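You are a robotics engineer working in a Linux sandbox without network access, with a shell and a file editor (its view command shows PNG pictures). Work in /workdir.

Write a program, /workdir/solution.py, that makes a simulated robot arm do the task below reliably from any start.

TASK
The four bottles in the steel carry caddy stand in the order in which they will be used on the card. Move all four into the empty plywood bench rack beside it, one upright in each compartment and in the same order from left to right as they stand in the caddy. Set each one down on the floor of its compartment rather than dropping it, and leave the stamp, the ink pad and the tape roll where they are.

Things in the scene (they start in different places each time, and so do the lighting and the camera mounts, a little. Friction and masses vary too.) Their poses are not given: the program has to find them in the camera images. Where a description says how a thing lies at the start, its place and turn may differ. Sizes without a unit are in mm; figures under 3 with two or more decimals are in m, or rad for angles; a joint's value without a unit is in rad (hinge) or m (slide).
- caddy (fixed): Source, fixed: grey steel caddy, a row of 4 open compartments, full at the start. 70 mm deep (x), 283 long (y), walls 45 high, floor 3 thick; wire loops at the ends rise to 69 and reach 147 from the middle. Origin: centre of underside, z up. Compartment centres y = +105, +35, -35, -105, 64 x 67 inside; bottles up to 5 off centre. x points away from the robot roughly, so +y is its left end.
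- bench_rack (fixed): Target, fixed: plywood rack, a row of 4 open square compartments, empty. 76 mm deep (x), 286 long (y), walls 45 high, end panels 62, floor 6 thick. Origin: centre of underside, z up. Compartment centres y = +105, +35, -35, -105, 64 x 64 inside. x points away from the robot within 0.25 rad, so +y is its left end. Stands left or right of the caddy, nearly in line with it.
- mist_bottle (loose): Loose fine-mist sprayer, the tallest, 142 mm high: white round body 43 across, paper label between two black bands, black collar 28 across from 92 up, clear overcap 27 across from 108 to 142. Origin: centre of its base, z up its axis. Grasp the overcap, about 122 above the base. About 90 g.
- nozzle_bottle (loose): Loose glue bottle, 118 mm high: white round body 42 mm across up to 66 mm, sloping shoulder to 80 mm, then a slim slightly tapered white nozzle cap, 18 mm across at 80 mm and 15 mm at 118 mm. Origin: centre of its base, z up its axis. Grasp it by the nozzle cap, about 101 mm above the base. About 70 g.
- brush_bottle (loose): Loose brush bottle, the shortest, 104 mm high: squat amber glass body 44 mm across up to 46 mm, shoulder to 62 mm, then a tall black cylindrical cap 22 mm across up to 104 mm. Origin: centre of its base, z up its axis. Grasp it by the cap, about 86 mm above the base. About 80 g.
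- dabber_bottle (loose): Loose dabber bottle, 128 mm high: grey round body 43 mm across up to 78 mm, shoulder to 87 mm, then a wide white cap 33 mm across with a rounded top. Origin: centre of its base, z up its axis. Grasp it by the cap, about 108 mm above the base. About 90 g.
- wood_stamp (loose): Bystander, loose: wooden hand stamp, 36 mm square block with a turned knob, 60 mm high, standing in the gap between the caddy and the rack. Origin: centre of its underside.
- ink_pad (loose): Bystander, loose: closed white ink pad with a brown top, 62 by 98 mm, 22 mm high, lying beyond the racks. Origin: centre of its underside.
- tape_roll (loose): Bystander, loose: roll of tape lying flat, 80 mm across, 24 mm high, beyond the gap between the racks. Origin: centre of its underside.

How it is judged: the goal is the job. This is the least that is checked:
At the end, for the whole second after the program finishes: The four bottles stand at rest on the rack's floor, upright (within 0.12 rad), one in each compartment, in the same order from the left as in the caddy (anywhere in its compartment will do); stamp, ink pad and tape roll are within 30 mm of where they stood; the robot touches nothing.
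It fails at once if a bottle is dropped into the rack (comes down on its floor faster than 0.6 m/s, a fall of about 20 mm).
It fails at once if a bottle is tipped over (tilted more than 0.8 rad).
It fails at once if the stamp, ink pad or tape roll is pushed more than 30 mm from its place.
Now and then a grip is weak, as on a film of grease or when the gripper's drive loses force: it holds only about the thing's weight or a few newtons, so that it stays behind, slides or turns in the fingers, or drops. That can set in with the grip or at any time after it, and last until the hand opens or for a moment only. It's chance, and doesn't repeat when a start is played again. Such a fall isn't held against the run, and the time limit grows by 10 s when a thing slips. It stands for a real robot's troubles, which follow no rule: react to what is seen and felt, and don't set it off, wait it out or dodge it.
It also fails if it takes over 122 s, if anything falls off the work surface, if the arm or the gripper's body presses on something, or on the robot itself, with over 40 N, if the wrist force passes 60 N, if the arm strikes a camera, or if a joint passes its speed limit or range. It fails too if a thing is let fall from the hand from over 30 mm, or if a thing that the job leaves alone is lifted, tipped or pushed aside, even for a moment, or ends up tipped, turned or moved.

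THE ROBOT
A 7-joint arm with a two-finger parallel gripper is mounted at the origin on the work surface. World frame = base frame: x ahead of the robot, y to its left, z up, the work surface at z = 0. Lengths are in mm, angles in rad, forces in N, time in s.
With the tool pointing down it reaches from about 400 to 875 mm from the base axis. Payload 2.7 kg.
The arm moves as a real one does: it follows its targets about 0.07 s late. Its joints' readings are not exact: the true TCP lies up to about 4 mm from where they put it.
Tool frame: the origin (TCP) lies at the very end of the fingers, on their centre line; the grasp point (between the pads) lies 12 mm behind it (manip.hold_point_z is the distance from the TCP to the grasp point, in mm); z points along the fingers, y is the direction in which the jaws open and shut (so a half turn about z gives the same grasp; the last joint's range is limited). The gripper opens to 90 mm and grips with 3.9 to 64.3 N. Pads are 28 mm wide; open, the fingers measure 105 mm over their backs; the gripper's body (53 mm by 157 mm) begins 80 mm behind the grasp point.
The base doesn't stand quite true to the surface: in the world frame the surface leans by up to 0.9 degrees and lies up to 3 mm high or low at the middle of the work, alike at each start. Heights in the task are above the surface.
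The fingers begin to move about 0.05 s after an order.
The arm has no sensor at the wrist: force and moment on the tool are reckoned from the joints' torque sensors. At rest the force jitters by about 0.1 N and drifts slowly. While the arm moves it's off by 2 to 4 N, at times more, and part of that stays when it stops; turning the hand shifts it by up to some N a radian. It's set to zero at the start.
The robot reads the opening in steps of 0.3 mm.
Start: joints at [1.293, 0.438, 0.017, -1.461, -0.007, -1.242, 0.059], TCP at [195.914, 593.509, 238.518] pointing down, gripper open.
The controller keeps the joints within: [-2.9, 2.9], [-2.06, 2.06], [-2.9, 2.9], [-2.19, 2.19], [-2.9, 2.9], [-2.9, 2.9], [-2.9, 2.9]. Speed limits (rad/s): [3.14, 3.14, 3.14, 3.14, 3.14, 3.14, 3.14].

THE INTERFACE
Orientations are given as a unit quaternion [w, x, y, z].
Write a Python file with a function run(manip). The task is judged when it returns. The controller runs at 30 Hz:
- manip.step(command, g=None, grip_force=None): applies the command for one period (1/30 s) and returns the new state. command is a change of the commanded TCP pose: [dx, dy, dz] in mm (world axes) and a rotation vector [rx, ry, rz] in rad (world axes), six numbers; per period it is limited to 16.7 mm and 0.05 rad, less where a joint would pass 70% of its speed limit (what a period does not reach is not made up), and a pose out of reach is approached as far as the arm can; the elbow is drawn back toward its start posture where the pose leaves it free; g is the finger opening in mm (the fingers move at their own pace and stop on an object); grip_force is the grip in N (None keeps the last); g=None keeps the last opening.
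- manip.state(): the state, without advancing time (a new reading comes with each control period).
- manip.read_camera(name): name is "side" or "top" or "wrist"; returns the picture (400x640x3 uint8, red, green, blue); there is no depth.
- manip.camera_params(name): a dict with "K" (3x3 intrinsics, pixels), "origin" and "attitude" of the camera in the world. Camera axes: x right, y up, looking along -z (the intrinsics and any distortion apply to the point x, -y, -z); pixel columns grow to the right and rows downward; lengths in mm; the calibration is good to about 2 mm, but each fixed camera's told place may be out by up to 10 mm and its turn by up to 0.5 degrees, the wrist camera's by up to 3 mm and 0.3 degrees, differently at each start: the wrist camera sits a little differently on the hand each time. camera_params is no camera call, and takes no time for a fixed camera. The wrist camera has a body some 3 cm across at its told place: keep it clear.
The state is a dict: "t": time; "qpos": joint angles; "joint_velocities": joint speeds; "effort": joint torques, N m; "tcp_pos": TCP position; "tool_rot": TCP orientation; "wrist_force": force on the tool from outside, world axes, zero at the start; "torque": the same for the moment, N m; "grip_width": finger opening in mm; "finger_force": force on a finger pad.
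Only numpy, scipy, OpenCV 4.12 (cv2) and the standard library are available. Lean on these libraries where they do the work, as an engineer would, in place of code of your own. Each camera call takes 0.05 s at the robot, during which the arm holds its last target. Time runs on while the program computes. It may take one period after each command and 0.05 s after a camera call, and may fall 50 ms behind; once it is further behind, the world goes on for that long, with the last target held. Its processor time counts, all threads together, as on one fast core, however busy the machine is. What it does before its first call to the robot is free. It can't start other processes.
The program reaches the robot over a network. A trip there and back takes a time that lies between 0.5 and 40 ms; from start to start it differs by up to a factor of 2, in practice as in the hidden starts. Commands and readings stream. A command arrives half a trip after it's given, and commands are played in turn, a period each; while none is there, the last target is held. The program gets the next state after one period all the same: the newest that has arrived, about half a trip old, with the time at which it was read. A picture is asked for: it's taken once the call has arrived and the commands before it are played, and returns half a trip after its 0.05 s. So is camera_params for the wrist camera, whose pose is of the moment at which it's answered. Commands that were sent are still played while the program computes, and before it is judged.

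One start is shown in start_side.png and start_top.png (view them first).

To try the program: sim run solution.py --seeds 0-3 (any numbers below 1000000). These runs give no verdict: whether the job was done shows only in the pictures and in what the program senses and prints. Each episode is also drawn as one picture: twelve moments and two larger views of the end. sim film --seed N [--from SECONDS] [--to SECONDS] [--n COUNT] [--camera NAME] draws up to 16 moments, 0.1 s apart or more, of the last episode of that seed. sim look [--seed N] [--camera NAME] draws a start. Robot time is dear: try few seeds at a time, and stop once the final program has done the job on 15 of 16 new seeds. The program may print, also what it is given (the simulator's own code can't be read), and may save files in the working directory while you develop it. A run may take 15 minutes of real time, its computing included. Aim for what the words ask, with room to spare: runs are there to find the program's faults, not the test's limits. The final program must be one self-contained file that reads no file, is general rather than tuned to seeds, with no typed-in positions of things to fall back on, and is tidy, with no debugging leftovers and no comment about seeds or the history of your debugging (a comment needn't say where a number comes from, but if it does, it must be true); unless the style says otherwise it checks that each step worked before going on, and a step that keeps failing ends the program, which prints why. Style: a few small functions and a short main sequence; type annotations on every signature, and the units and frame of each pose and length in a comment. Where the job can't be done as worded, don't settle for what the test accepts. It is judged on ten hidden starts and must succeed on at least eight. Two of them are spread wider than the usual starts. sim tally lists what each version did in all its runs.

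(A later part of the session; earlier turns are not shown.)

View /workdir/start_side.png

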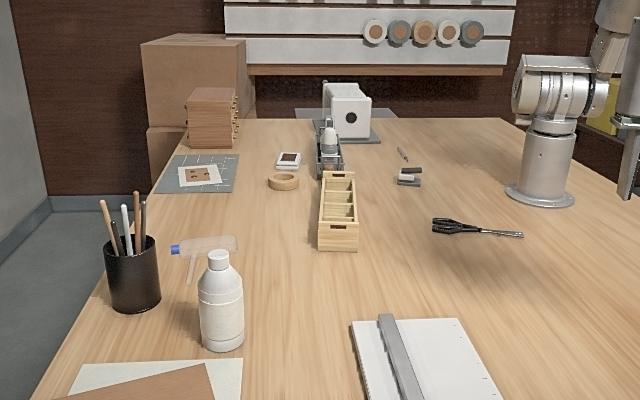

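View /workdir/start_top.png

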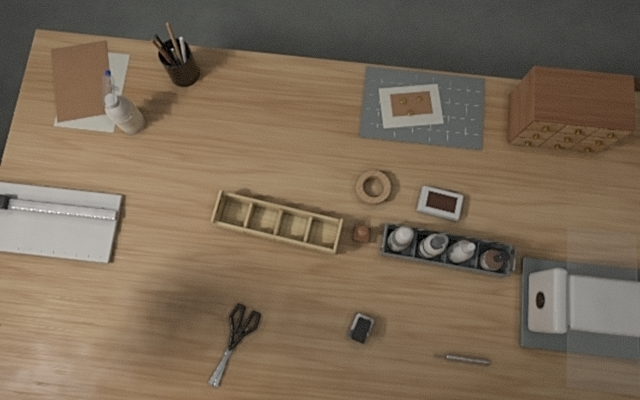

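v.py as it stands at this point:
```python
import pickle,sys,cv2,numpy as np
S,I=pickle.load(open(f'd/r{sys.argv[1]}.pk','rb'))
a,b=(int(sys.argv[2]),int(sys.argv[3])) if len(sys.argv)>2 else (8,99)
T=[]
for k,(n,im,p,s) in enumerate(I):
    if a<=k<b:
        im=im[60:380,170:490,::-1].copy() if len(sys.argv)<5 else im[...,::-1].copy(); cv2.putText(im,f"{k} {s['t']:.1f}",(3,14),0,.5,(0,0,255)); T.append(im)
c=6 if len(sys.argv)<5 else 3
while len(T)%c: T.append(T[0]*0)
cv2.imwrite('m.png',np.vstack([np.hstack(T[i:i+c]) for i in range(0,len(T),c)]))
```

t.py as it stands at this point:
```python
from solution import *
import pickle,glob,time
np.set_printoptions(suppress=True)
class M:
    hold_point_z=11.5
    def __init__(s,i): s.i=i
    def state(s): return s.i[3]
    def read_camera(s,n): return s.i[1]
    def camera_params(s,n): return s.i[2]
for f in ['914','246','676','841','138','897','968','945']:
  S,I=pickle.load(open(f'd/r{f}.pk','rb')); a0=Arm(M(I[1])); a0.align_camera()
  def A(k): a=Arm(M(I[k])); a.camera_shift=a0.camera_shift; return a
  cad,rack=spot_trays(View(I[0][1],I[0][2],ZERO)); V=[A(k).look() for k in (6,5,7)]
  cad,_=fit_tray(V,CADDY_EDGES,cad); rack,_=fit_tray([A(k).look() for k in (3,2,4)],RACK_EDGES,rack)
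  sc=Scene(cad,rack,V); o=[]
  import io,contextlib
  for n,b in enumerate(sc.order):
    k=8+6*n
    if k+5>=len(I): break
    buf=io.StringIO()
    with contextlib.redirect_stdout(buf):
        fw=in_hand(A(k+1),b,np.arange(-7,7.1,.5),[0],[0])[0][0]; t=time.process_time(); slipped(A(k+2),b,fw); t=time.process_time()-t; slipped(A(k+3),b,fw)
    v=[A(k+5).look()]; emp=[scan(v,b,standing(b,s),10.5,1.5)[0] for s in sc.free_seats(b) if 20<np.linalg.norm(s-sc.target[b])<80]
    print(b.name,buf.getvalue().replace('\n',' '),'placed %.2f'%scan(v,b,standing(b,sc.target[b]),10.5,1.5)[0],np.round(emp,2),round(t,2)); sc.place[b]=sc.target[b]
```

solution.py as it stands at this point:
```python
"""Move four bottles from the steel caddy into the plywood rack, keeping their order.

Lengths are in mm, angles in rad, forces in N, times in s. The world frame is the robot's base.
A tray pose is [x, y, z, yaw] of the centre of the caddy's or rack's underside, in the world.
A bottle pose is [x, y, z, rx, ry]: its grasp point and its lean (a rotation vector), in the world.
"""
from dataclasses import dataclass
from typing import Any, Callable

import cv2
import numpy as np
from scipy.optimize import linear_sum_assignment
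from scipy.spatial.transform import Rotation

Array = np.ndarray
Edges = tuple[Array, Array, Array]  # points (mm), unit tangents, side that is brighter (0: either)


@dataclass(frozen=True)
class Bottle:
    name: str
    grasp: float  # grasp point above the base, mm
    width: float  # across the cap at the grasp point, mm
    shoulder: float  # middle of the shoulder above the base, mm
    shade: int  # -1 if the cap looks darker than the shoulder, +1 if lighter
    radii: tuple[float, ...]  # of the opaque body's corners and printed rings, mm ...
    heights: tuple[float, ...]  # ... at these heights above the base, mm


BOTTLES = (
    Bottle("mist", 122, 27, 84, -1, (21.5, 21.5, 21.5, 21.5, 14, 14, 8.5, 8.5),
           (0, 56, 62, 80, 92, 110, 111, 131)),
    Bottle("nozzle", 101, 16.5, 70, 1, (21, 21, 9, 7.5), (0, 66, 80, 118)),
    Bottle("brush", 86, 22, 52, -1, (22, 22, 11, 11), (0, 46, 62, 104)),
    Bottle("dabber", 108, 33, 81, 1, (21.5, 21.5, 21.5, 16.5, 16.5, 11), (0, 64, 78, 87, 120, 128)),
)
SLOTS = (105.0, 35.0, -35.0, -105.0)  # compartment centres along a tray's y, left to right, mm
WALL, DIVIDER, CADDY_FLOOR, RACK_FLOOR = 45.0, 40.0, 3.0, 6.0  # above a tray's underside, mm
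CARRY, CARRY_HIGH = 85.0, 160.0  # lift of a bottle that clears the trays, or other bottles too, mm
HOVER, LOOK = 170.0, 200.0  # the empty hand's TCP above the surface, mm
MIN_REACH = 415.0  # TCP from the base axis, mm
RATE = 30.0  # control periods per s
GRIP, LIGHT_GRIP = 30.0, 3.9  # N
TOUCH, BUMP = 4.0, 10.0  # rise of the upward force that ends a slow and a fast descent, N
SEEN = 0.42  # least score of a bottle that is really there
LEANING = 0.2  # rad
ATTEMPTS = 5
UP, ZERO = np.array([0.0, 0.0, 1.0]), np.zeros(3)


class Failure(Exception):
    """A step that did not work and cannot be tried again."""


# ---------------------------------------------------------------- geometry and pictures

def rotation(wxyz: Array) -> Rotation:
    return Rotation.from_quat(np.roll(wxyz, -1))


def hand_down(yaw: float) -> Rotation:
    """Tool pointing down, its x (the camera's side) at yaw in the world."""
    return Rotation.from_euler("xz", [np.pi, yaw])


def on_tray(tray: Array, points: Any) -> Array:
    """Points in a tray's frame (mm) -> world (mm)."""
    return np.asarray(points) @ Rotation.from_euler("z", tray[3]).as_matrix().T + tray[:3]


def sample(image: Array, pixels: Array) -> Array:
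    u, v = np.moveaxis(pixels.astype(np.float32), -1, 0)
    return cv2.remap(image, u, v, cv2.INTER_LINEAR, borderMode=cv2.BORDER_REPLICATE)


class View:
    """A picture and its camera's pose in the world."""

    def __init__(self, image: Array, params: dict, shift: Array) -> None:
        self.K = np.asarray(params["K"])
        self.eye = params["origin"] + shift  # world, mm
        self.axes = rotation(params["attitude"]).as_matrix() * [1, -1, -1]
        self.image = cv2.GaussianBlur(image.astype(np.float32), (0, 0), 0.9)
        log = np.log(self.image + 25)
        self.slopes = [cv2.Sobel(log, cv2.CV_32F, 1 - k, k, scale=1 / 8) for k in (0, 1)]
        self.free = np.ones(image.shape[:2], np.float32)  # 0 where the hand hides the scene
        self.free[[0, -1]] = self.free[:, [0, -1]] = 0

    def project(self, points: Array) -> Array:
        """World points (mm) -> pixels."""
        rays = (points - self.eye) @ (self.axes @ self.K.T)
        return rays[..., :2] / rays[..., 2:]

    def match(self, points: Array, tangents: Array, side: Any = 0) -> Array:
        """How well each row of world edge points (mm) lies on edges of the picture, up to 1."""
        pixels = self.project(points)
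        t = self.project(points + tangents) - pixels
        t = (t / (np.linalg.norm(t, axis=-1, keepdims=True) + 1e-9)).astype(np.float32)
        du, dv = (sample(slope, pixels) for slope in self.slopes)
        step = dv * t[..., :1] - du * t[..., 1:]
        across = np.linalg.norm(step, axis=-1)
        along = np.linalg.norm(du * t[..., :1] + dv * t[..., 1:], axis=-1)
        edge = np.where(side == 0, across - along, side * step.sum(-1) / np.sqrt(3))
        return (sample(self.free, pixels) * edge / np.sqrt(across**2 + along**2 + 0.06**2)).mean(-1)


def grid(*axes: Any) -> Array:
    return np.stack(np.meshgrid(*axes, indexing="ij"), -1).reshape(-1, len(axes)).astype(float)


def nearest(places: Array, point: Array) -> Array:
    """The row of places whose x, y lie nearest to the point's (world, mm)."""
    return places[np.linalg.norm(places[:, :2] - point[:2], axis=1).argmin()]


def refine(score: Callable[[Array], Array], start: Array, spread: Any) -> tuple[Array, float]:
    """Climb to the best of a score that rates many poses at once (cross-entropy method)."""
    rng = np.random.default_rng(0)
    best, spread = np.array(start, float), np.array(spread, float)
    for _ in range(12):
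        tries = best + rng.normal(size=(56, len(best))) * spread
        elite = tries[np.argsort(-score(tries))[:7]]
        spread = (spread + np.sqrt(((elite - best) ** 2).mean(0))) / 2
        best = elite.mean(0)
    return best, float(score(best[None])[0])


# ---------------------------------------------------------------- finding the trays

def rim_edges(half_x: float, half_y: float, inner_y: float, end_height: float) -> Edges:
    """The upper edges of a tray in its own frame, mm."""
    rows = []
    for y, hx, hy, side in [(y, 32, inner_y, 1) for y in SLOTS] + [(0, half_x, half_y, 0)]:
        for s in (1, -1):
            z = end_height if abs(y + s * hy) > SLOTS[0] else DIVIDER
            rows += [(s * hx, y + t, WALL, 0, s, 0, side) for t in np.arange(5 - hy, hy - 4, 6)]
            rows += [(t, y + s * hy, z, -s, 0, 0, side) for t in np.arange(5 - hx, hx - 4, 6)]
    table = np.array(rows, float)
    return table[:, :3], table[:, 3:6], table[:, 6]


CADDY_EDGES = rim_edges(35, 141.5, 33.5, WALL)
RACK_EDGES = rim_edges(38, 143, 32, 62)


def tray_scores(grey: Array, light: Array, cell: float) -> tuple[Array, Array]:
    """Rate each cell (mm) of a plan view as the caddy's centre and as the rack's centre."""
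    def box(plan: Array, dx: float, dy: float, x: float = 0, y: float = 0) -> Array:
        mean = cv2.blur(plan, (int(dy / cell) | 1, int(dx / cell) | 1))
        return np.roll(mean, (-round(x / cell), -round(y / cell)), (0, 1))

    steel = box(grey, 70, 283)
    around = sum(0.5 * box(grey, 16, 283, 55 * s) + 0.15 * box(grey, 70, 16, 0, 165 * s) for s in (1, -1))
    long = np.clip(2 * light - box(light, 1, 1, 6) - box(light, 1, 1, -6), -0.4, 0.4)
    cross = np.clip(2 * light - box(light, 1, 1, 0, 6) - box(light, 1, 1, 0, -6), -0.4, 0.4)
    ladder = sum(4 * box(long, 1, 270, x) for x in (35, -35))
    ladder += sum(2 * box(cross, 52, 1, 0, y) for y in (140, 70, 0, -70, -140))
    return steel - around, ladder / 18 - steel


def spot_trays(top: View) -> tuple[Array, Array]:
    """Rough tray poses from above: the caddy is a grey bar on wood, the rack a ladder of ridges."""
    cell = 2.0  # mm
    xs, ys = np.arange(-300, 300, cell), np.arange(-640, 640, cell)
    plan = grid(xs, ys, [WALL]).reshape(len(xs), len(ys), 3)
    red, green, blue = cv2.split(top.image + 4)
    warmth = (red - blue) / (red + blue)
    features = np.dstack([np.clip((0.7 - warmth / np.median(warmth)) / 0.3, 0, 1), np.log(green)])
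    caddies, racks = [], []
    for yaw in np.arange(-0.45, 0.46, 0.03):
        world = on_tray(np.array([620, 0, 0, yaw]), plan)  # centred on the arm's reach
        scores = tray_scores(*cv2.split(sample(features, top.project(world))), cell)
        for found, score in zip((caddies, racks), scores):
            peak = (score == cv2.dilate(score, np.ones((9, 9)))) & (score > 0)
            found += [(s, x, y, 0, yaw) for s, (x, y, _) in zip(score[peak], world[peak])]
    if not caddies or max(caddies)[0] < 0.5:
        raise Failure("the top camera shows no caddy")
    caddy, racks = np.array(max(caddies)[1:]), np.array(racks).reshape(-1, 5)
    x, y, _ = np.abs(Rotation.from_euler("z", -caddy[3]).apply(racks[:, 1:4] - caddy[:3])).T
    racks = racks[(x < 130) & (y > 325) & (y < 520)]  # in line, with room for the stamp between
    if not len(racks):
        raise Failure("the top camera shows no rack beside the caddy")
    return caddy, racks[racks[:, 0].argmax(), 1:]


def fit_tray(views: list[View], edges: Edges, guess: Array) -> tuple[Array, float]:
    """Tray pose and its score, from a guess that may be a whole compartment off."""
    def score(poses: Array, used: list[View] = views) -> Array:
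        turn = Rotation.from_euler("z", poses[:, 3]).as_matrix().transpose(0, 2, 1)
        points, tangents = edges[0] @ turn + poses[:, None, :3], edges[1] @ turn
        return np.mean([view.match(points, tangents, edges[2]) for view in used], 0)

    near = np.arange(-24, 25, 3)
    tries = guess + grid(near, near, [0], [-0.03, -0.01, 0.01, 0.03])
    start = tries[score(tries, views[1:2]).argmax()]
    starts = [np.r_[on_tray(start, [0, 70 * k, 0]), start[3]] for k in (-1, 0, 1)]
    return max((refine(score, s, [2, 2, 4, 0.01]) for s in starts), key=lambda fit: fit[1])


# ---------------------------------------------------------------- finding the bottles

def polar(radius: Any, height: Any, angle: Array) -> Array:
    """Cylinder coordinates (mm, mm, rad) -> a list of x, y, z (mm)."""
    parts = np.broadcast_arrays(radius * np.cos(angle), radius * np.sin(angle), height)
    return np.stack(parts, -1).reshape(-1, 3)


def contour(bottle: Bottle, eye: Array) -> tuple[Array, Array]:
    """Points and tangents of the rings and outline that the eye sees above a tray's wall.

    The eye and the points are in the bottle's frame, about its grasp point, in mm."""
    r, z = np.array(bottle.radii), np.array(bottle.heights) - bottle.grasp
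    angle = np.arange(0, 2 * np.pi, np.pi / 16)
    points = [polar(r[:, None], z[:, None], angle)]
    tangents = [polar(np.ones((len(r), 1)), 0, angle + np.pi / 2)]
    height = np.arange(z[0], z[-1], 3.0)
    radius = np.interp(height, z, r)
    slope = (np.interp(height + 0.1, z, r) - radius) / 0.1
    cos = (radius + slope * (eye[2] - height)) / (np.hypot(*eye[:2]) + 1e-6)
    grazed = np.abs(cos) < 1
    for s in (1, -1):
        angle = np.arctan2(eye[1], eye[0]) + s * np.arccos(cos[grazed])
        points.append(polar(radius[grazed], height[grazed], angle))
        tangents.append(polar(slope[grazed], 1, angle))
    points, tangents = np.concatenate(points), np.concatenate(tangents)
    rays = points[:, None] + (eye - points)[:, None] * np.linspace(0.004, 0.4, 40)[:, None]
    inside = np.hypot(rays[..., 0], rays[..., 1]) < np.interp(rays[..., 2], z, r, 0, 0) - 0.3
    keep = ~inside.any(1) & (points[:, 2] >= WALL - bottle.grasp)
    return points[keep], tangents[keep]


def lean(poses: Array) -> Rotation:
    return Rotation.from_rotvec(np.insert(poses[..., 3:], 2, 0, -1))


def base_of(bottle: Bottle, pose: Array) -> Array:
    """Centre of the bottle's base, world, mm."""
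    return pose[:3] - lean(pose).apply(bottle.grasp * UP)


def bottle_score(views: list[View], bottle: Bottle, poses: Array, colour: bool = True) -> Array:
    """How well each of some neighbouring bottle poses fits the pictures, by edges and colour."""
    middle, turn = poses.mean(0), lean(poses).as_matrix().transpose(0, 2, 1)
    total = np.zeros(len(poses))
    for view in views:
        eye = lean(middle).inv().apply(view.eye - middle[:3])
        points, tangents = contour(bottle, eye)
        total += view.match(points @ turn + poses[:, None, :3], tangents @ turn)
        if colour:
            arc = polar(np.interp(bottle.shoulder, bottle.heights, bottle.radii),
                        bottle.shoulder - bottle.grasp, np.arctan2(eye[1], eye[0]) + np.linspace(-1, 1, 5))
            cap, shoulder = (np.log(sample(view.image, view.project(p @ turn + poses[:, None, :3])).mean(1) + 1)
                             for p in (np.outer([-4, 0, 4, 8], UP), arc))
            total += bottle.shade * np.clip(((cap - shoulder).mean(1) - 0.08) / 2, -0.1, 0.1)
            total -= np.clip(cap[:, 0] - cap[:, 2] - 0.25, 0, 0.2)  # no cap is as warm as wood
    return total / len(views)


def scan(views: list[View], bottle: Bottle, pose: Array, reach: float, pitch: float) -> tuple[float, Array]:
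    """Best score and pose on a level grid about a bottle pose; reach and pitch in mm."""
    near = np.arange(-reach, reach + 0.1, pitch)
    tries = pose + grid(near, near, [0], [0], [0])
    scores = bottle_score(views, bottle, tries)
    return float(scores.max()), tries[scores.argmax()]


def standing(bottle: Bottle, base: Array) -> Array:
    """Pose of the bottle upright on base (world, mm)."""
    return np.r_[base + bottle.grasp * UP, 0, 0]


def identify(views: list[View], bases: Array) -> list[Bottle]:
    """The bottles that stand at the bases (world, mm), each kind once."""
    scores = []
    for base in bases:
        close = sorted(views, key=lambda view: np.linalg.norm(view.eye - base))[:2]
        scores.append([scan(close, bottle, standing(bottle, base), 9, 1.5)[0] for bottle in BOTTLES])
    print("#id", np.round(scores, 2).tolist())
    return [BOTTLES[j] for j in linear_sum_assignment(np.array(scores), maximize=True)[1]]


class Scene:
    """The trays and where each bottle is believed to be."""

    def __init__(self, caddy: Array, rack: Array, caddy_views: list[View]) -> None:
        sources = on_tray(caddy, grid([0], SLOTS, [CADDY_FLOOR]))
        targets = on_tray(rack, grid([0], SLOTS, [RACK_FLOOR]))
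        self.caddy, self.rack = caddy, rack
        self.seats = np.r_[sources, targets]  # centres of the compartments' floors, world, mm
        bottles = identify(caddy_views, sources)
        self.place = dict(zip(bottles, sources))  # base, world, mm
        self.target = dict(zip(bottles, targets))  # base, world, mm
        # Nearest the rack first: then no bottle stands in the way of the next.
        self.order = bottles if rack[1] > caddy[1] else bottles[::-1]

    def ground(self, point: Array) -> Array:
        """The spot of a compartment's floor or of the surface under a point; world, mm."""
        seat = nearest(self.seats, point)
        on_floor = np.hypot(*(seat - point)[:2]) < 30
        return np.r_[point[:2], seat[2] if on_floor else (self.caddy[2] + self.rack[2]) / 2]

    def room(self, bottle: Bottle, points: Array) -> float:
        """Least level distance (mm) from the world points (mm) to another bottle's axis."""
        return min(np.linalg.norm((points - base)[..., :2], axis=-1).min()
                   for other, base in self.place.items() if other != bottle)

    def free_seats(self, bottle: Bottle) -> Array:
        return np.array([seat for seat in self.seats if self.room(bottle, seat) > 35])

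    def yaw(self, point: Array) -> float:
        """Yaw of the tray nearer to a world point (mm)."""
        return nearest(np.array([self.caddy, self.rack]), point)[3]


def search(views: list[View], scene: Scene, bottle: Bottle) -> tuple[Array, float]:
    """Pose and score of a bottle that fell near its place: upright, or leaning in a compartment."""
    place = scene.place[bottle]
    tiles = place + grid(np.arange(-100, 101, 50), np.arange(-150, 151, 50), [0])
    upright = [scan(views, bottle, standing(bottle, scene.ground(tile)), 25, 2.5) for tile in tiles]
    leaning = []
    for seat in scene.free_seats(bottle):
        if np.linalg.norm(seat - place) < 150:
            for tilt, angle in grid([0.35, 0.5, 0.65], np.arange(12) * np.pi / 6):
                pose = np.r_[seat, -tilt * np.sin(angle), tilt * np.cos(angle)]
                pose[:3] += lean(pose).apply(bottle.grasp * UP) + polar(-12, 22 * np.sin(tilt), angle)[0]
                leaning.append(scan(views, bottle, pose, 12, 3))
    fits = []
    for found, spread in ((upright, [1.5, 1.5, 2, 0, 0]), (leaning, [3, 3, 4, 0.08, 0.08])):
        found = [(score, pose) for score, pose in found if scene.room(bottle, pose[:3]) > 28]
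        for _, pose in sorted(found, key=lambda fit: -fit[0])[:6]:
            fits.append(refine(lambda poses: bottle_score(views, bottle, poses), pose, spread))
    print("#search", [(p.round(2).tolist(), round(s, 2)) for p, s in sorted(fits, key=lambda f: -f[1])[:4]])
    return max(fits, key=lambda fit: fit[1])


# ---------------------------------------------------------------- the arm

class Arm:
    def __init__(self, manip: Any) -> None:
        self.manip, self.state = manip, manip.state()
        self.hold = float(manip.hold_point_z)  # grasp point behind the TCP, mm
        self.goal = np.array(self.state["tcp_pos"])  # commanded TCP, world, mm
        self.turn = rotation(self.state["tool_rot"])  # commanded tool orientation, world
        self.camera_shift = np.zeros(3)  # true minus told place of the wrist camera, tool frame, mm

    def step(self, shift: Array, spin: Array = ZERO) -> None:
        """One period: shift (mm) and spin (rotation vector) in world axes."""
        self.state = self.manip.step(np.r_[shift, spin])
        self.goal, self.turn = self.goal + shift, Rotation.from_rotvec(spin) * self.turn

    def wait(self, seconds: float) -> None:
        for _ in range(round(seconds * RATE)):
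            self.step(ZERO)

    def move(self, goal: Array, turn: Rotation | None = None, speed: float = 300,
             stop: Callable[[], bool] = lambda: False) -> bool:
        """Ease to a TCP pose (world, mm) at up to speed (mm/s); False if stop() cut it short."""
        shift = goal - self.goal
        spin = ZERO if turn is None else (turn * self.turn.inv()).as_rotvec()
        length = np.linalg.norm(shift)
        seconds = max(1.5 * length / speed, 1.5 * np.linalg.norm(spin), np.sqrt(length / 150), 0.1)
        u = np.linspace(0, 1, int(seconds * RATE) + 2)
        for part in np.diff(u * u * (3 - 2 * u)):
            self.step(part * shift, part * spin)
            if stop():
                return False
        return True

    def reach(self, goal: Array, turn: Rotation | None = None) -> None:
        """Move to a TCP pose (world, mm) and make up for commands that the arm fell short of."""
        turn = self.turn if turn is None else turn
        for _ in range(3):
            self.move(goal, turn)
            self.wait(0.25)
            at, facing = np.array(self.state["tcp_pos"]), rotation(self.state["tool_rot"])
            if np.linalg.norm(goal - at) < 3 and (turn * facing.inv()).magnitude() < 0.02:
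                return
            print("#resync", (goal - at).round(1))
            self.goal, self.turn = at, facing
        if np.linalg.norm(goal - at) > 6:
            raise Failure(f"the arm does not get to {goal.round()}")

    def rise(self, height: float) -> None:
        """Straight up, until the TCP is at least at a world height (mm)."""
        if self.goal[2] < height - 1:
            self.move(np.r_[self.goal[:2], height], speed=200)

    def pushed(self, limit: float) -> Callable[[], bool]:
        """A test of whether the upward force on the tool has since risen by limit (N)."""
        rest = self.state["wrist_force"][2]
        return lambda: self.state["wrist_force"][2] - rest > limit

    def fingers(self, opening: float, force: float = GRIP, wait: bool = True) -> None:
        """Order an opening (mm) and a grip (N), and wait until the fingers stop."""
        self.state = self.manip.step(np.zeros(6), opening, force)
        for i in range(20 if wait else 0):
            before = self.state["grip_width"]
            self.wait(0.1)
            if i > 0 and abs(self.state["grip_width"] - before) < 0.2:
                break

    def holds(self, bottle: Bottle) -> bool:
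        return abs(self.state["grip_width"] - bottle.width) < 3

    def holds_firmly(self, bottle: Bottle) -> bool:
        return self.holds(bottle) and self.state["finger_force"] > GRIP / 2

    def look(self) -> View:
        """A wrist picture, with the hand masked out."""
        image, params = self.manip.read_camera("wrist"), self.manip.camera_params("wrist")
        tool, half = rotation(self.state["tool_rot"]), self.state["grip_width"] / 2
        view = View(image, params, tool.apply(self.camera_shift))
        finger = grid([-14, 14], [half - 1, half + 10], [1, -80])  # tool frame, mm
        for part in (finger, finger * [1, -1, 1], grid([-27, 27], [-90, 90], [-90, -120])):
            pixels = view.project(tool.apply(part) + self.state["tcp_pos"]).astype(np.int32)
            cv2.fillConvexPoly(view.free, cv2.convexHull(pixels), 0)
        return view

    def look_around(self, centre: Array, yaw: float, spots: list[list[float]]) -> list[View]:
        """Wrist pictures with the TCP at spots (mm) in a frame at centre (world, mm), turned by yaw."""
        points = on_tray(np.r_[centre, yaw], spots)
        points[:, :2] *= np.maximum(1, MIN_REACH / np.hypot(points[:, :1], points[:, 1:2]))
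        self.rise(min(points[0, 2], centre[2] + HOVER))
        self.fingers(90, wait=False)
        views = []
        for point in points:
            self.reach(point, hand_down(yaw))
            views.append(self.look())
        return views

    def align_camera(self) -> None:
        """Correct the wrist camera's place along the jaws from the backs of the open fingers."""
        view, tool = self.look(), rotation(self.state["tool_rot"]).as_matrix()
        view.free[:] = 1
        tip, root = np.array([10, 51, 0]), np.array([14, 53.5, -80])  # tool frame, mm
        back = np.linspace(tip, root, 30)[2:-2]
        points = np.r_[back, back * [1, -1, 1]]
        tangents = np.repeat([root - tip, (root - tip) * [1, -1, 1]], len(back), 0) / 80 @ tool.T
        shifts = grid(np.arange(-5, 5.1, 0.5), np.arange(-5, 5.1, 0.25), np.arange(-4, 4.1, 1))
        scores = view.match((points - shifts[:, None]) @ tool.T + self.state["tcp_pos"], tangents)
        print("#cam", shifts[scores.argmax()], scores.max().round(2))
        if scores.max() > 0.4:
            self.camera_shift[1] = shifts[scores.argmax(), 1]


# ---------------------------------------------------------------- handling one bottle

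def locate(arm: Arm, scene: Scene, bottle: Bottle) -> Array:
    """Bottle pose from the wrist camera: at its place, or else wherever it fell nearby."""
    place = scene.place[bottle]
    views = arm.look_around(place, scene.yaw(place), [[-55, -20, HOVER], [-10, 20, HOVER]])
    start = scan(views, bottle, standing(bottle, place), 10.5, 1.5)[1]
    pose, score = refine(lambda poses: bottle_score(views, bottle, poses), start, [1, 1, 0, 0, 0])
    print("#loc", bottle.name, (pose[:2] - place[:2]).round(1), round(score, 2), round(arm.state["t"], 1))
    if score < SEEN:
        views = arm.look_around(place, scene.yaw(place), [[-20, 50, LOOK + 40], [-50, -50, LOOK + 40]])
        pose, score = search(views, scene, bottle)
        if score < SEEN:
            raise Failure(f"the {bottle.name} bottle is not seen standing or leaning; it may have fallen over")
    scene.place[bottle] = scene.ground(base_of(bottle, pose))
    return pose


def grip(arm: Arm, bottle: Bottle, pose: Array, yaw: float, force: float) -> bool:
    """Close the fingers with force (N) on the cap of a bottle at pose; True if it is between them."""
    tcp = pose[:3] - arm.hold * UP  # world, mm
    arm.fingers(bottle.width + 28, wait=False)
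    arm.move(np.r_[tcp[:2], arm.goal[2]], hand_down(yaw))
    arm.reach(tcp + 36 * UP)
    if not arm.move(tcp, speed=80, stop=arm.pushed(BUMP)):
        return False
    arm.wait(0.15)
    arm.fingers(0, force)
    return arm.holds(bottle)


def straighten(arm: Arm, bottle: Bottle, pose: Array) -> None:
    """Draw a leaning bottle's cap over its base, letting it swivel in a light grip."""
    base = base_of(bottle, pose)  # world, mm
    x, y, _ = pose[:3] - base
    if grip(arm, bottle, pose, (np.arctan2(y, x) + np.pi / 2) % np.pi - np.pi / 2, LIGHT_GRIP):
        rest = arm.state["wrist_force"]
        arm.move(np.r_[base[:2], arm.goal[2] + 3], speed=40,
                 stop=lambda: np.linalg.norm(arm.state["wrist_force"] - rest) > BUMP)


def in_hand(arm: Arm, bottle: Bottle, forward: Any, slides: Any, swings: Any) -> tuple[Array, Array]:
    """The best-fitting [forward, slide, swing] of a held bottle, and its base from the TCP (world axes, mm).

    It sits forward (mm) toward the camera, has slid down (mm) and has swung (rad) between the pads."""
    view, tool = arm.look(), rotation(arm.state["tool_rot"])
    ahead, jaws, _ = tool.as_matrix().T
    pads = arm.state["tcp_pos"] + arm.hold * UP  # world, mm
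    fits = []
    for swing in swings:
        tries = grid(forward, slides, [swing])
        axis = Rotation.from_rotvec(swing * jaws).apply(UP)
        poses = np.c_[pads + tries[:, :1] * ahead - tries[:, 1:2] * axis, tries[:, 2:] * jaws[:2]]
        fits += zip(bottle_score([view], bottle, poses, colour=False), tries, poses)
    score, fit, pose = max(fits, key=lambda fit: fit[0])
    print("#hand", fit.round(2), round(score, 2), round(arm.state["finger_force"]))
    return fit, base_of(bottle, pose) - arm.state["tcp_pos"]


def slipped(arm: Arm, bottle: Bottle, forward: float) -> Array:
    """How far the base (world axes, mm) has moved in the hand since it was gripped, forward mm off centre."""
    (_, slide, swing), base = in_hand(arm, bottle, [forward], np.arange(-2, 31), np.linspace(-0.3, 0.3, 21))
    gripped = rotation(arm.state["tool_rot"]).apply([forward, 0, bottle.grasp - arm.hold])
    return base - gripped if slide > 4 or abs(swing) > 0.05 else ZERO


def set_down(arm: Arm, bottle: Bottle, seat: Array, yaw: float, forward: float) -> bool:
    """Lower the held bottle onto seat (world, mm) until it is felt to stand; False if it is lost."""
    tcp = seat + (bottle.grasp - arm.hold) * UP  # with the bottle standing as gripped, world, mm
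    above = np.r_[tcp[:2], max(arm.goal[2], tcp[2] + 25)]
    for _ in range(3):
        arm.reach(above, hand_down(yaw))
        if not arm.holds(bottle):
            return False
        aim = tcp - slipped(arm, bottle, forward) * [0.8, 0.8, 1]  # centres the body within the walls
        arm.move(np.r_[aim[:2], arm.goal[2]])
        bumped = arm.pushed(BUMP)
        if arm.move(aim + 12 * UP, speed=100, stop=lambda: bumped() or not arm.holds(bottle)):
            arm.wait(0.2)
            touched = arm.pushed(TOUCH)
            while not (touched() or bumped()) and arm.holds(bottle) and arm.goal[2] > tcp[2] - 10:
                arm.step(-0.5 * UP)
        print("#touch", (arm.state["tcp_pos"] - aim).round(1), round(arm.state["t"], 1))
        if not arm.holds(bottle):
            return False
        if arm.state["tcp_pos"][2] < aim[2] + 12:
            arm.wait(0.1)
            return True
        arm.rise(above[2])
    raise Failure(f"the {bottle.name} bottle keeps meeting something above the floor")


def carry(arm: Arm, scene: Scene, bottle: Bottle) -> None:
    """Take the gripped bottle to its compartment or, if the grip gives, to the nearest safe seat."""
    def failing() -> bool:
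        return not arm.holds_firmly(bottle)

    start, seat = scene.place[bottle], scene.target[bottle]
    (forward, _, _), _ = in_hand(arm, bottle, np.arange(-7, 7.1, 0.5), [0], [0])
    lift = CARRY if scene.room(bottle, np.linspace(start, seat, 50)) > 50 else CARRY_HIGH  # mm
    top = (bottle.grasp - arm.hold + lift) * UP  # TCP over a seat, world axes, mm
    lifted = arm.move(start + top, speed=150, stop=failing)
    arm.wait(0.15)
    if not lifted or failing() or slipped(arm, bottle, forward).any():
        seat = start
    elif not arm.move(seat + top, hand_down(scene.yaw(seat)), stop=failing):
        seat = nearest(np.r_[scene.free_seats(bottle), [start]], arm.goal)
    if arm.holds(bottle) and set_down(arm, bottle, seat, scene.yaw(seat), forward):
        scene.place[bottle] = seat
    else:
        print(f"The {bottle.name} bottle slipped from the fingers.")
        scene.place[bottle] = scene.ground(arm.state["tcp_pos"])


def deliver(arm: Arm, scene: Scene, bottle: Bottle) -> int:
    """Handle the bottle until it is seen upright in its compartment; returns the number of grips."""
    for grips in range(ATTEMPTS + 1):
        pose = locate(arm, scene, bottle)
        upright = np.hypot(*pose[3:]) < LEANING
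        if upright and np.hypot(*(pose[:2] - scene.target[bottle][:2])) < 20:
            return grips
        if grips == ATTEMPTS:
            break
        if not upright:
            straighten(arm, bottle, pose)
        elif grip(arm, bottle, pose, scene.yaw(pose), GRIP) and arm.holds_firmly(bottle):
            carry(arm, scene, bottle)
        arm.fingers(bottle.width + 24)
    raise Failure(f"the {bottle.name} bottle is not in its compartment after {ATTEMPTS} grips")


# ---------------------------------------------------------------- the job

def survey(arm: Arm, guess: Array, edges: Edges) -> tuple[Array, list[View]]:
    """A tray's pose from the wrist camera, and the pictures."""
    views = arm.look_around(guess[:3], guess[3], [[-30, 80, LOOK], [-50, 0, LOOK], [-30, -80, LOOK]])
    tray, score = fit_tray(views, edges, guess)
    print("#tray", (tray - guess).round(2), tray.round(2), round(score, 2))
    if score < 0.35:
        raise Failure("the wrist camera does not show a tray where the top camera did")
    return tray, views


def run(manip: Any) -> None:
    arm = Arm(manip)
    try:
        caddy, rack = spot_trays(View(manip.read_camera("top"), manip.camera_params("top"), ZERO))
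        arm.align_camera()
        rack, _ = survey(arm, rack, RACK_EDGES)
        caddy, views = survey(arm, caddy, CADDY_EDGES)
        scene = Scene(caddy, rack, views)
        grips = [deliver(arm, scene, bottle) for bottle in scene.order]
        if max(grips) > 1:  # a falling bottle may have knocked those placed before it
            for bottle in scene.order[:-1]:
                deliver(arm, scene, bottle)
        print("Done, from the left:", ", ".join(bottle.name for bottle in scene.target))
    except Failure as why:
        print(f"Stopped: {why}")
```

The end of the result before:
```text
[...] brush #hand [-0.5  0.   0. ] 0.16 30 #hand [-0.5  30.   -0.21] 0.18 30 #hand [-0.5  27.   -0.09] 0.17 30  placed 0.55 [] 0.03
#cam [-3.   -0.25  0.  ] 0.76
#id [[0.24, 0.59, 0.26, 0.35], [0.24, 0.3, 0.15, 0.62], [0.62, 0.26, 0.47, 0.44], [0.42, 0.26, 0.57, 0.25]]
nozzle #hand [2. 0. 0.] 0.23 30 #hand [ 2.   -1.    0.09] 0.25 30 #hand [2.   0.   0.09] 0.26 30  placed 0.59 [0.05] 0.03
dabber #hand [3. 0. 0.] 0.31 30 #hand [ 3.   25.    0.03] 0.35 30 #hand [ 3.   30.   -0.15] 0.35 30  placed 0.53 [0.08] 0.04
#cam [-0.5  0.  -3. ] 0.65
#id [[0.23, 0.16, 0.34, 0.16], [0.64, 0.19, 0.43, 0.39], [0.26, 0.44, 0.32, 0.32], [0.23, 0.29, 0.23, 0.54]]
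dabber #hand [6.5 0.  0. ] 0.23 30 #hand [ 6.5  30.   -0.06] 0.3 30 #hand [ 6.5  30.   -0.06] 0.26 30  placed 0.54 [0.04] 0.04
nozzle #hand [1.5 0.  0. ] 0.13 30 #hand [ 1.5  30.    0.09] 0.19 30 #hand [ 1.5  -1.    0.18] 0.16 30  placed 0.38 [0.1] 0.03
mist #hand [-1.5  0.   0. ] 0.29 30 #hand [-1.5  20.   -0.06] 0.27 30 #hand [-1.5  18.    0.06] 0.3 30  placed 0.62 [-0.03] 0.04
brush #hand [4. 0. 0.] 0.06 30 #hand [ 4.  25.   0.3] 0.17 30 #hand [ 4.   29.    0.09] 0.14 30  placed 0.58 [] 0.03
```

```bash
cd /workdir; python3 - <<'E'
s=open('solution.py').read()
a=s.index("def in_hand("); b=s.index("def deliver(")
s=s[:a]+'''def markings(arm: Arm, bottle: Bottle) -> tuple[Array, Array]:
    """Vertical image slopes on the held bottle, and whether they are in view: a row for each of SLIPS."""
    radii, heights = np.array(bottle.radii), np.array(bottle.heights)
    z, r = np.arange(30, heights[-1])[:, None], np.arange(2, radii[-1] + 3, 0.7)[:, None]
    side = polar(np.interp(z, heights, radii), bottle.grasp - z, np.linspace(-0.8, 0.8, 7))
    top = polar(r, bottle.grasp - heights[-1], np.pi + np.linspace(-0.8, 0.8, 7))
    points = np.r_[side, top] + SLIPS[:, :1, None] * UP  # tool axes, from the grasp point, mm
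    points = points @ Rotation.from_euler("y", SLIPS[:, 1]).inv().as_matrix() - arm.hold * UP
    view, tool = arm.look(), rotation(arm.state["tool_rot"]).as_matrix()
    pixels = view.project(points @ tool.T + arm.state["tcp_pos"])
    return np.tanh(sample(view.slopes[1], pixels).mean(-1) / 0.05), sample(view.free, pixels)


def slipped(arm: Arm, bottle: Bottle, gripped: Array) -> Array:
    """How far the base has moved in the hand (world axes, mm) since it showed the markings gripped."""
    slopes, free = markings(arm, bottle)
    fit = (slopes * free) @ gripped / (np.linalg.norm(slopes * free, axis=1) * np.linalg.norm(gripped) + 1e-6)
    slide, swing = SLIPS[(fit - 0.2 * np.abs(SLIPS[:, 1])).argmax()]
    print("#hand", slide, swing.round(2), fit.max().round(2), fit[0].round(2), round(arm.state["finger_force"]))
    if slide < 4 and abs(swing) < 0.05:
        return ZERO
    base = Rotation.from_euler("y", swing).apply((bottle.grasp + slide) * UP)  # tool axes, mm
    return rotation(arm.state["tool_rot"]).apply(base - bottle.grasp * UP)


def set_down(arm: Arm, bottle: Bottle, seat: Array, yaw: float, gripped: Array) -> bool:
    """Lower the held bottle onto seat (world, mm) until it is felt to stand; False if it is lost."""
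    tcp = seat + (bottle.grasp - arm.hold) * UP  # with the bottle standing as gripped, world, mm
    above = np.r_[tcp[:2], max(arm.goal[2], tcp[2] + 25)]
    for _ in range(3):
        arm.reach(above, hand_down(yaw))
        if not arm.holds(bottle):
            return False
        aim = tcp - slipped(arm, bottle, gripped) * [0.8, 0.8, 1]  # centres the body within the walls
        arm.move(np.r_[aim[:2], arm.goal[2]])
        bumped = arm.pushed(BUMP)
        if arm.move(aim + 12 * UP, speed=100, stop=lambda: bumped() or not arm.holds(bottle)):
            arm.wait(0.2)
            touched = arm.pushed(TOUCH)
            while not (touched() or bumped()) and arm.holds(bottle) and arm.goal[2] > tcp[2] - 10:
                arm.step(-0.5 * UP)
        print("#touch", (arm.state["tcp_pos"] - aim).round(1), round(arm.state["t"], 1))
        if not arm.holds(bottle):
            return False
        if arm.state["tcp_pos"][2] < min(aim[2] + 15, tcp[2] + 30):  # any higher may be on a wall
            arm.wait(0.1)
            return True
        arm.rise(above[2])
    raise Failure(f"the {bottle.name} bottle keeps meeting something above the floor")


def carry(arm: Arm, scene: Scene, bottle: Bottle) -> bool:
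    """Take the gripped bottle to its compartment or, if the grip gives, to the nearest safe seat.

    False if it is lost on the way."""
    def failing() -> bool:
        return not arm.holds_firmly(bottle)

    start, seat = scene.place[bottle], scene.target[bottle]
    slopes, free = markings(arm, bottle)
    gripped = slopes[0] * free[0]
    lift = CARRY if scene.room(bottle, np.linspace(start, seat, 50)) > 50 else CARRY_HIGH  # mm
    top = (bottle.grasp - arm.hold + lift) * UP  # TCP over a seat, world axes, mm
    lifted = arm.move(start + top, speed=150, stop=failing)
    arm.wait(0.15)
    if not lifted or failing() or slipped(arm, bottle, gripped).any():
        seat = start
    elif not arm.move(seat + top, hand_down(scene.yaw(seat)), stop=failing):
        seat = nearest(np.r_[scene.free_seats(bottle), [start]], arm.goal)
    placed = arm.holds(bottle) and set_down(arm, bottle, seat, scene.yaw(seat), gripped)
    scene.place[bottle] = seat if placed else scene.ground(arm.state["tcp_pos"])
    return placed


'''+s[b:]
a=s.index("def locate("); b=s.index("def grip(")
s=s[:a]+'''def locate(arm: Arm, scene: Scene, bottle: Bottle, lost: bool) -> Array:
    """Bottle pose from the wrist camera: at its place or, if it is lost or not there, nearby."""
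    place, score = scene.place[bottle], 0.0
    if not lost:
        views = arm.look_around(place, scene.yaw(place), [[-55, -20, HOVER], [-10, 20, HOVER]])
        start = scan(views, bottle, standing(bottle, place), 10.5, 1.5)[1]
        pose, score = refine(lambda poses: bottle_score(views, bottle, poses), start, [1, 1, 0, 0, 0])
        print("#loc", bottle.name, (pose[:2] - place[:2]).round(1), round(score, 2), round(arm.state["t"], 1))
    if score < SEEN:
        print(f"Searching for the {bottle.name} bottle.")
        views = arm.look_around(place, scene.yaw(place), [[-20, 50, SEARCH], [-60, -50, SEARCH]])
        pose, score = search(views, scene, bottle)
    if score < SEEN:
        raise Failure(f"the {bottle.name} bottle is not seen standing or leaning; it may have fallen over")
    scene.place[bottle] = scene.ground(base_of(bottle, pose))
    return pose


'''+s[b:]
s=s.replace('''    for grips in range(ATTEMPTS + 1):
        pose = locate(arm, scene, bottle)
''','''    lost = False
    for grips in range(ATTEMPTS + 1):
        pose, lost = locate(arm, scene, bottle, lost), False
''').replace("            carry(arm, scene, bottle)\n","            lost = not carry(arm, scene, bottle)\n")
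s=s.replace("HOVER, LOOK = 170.0, 200.0","HOVER, LOOK, SEARCH = 170.0, 200.0, 230.0").replace("SEEN = 0.42","SEEN = 0.3")
s=s.replace("UP, ZERO =","""# How a held bottle can have moved, not at all first: slid down (mm), swung between the pads (rad).
SLIPS = np.array([(slide, 0.025 * k) for slide in range(31) for k in sorted(range(-12, 13), key=abs)])
UP, ZERO =""")
s=s.replace("poses: Array, colour: bool = True)","poses: Array)")
a=s.index("        if colour:"); b=s.index("    return total / len(views)")
s=s[:a]+'''        radius = np.interp(bottle.shoulder, bottle.heights, bottle.radii)
        arc = polar(radius, bottle.shoulder - bottle.grasp, np.arctan2(eye[1], eye[0]) + np.linspace(-1, 1, 5))
        cap, shoulder = (np.log(sample(view.image, view.project(spots @ turn + poses[:, None, :3])).mean(1) + 1)
                         for spots in (np.outer([-4, 0, 4, 8], UP), arc))
        total += bottle.shade * np.clip(((cap - shoulder).mean(1) - 0.08) / 2, -0.1, 0.1)
        total -= np.clip(cap[:, 0] - cap[:, 2] - 0.25, 0, 0.2)  # no cap is as warm as wood
'''+s[b:]
open('solution.py','w').write(s)
t=open('t.py').read()
t=t.replace("fw=in_hand(A(k+1),b,np.arange(-7,7.1,.5),[0],[0])[0][0]","x,y=markings(A(k+1),b); fw=x[0]*y[0]")
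open('t.py','w').write(t)
E
python3 t.py | grep -v '^#'; python3 v.py 841 8 20
```

View /workdir/m.png

```text
nozzle #hand 0.0 0.0 0.74 0.74 30 #hand 5.0 -0.1 0.56 0.46 30  placed 0.57 [0.01] 0.07
dabber #hand 0.0 0.0 0.74 0.74 30 #hand 0.0 0.0 0.72 0.72 30  placed 0.48 [-0.] 0.15
mist #hand 0.0 0.0 0.9 0.9 30 #hand 0.0 0.0 0.88 0.88 30  placed 0.59 [0.05] 0.15
brush #hand 0.0 0.0 0.82 0.82 30 #hand 0.0 0.0 0.75 0.75 30  placed 0.51 [] 0.14
nozzle #hand 0.0 0.0 0.69 0.69 30 #hand 1.0 0.0 0.66 0.63 30  placed 0.56 [-0.07] 0.06
mist #hand 0.0 0.0 0.84 0.84 30 #hand 0.0 0.0 0.93 0.93 30  placed 0.68 [-0.01] 0.14
brush #hand 0.0 0.0 0.74 0.74 30 #hand 1.0 0.0 0.62 0.6 30  placed 0.63 [0.03] 0.15
dabber #hand 0.0 0.0 0.74 0.74 30 #hand 1.0 0.0 0.7 0.67 30  placed 0.63 [] 0.16
mist #hand 0.0 0.0 0.86 0.86 30 #hand 0.0 0.0 0.94 0.94 30  placed 0.64 [0.02] 0.07
brush #hand 0.0 0.0 0.89 0.89 30 #hand 1.0 0.0 0.79 0.78 30  placed 0.62 [0.08] 0.14
dabber #hand 0.0 0.0 0.74 0.74 30 #hand 0.0 0.0 0.65 0.65 30  placed 0.55 [-0.06] 0.15
nozzle #hand 0.0 0.0 0.69 0.69 30 #hand 0.0 0.0 0.57 0.57 30  placed 0.54 [] 0.14
dabber #hand 0.0 0.0 0.67 0.67 30 #hand 0.0 0.0 0.7 0.7 30  placed 0.52 [0.] 0.07
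mist #hand 0.0 0.0 0.83 0.83 30 #hand 0.0 0.0 0.88 0.88 30  placed 0.65 [-0.02] 0.15
brush #hand 0.0 0.0 0.86 0.86 30 #hand 3.0 0.02 0.65 0.33 30  placed 0.56 [0.11] 0.15
nozzle #hand 0.0 -0.02 0.7 0.69 29 #hand 6.0 0.02 0.56 0.09 30  placed 0.43 [] 0.17
mist #hand 0.0 0.0 0.84 0.84 30 #hand 0.0 0.0 0.92 0.92 30  placed 0.65 [0.02] 0.07
dabber #hand 0.0 0.0 0.78 0.78 30 #hand 1.0 0.0 0.65 0.63 30  placed 0.56 [0.02] 0.13
nozzle #hand 0.0 0.0 0.69 0.69 30 #hand 0.0 0.0 0.68 0.68 30  placed 0.50 [-0.06] 0.17
brush #hand 0.0 0.0 0.84 0.84 30 #hand 1.0 0.0 0.87 0.82 30  placed 0.58 [] 0.17
mist #hand 0.0 0.0 0.85 0.85 30 #hand 0.0 0.0 0.93 0.93 30  placed 0.64 [0.06] 0.08
dabber #hand 0.0 0.0 0.7 0.7 30 #hand 0.0 0.0 0.79 0.79 30  placed 0.63 [0.07] 0.14
nozzle #hand 2.0 0.1 0.65 0.56 30 #hand 18.0 0.02 0.59 0.34 30  placed 0.44 [0.16] 0.14
brush #hand 0.0 0.02 0.74 0.69 30 #hand 0.0 0.02 0.76 0.67 30  placed 0.55 [] 0.16
nozzle #hand 0.0 0.0 0.74 0.74 30 #hand 0.0 0.0 0.65 0.65 30  placed 0.59 [0.05] 0.06
dabber #hand 0.0 0.0 0.82 0.82 30 #hand 0.0 0.0 0.76 0.76 30  placed 0.53 [0.08] 0.14
dabber #hand 0.0 0.0 0.7 0.7 30 #hand 0.0 0.02 0.61 0.59 30  placed 0.54 [0.04] 0.06
nozzle #hand 0.0 0.0 0.75 0.75 30 #hand 1.0 0.0 0.74 0.73 30  placed 0.38 [0.1] 0.16
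mist #hand 0.0 0.0 0.85 0.85 30 #hand 0.0 0.0 0.87 0.87 30  placed 0.62 [-0.03] 0.16
brush #hand 0.0 0.0 0.79 0.79 30 #hand 0.0 0.0 0.73 0.73 30  placed 0.58 [] 0.15
```

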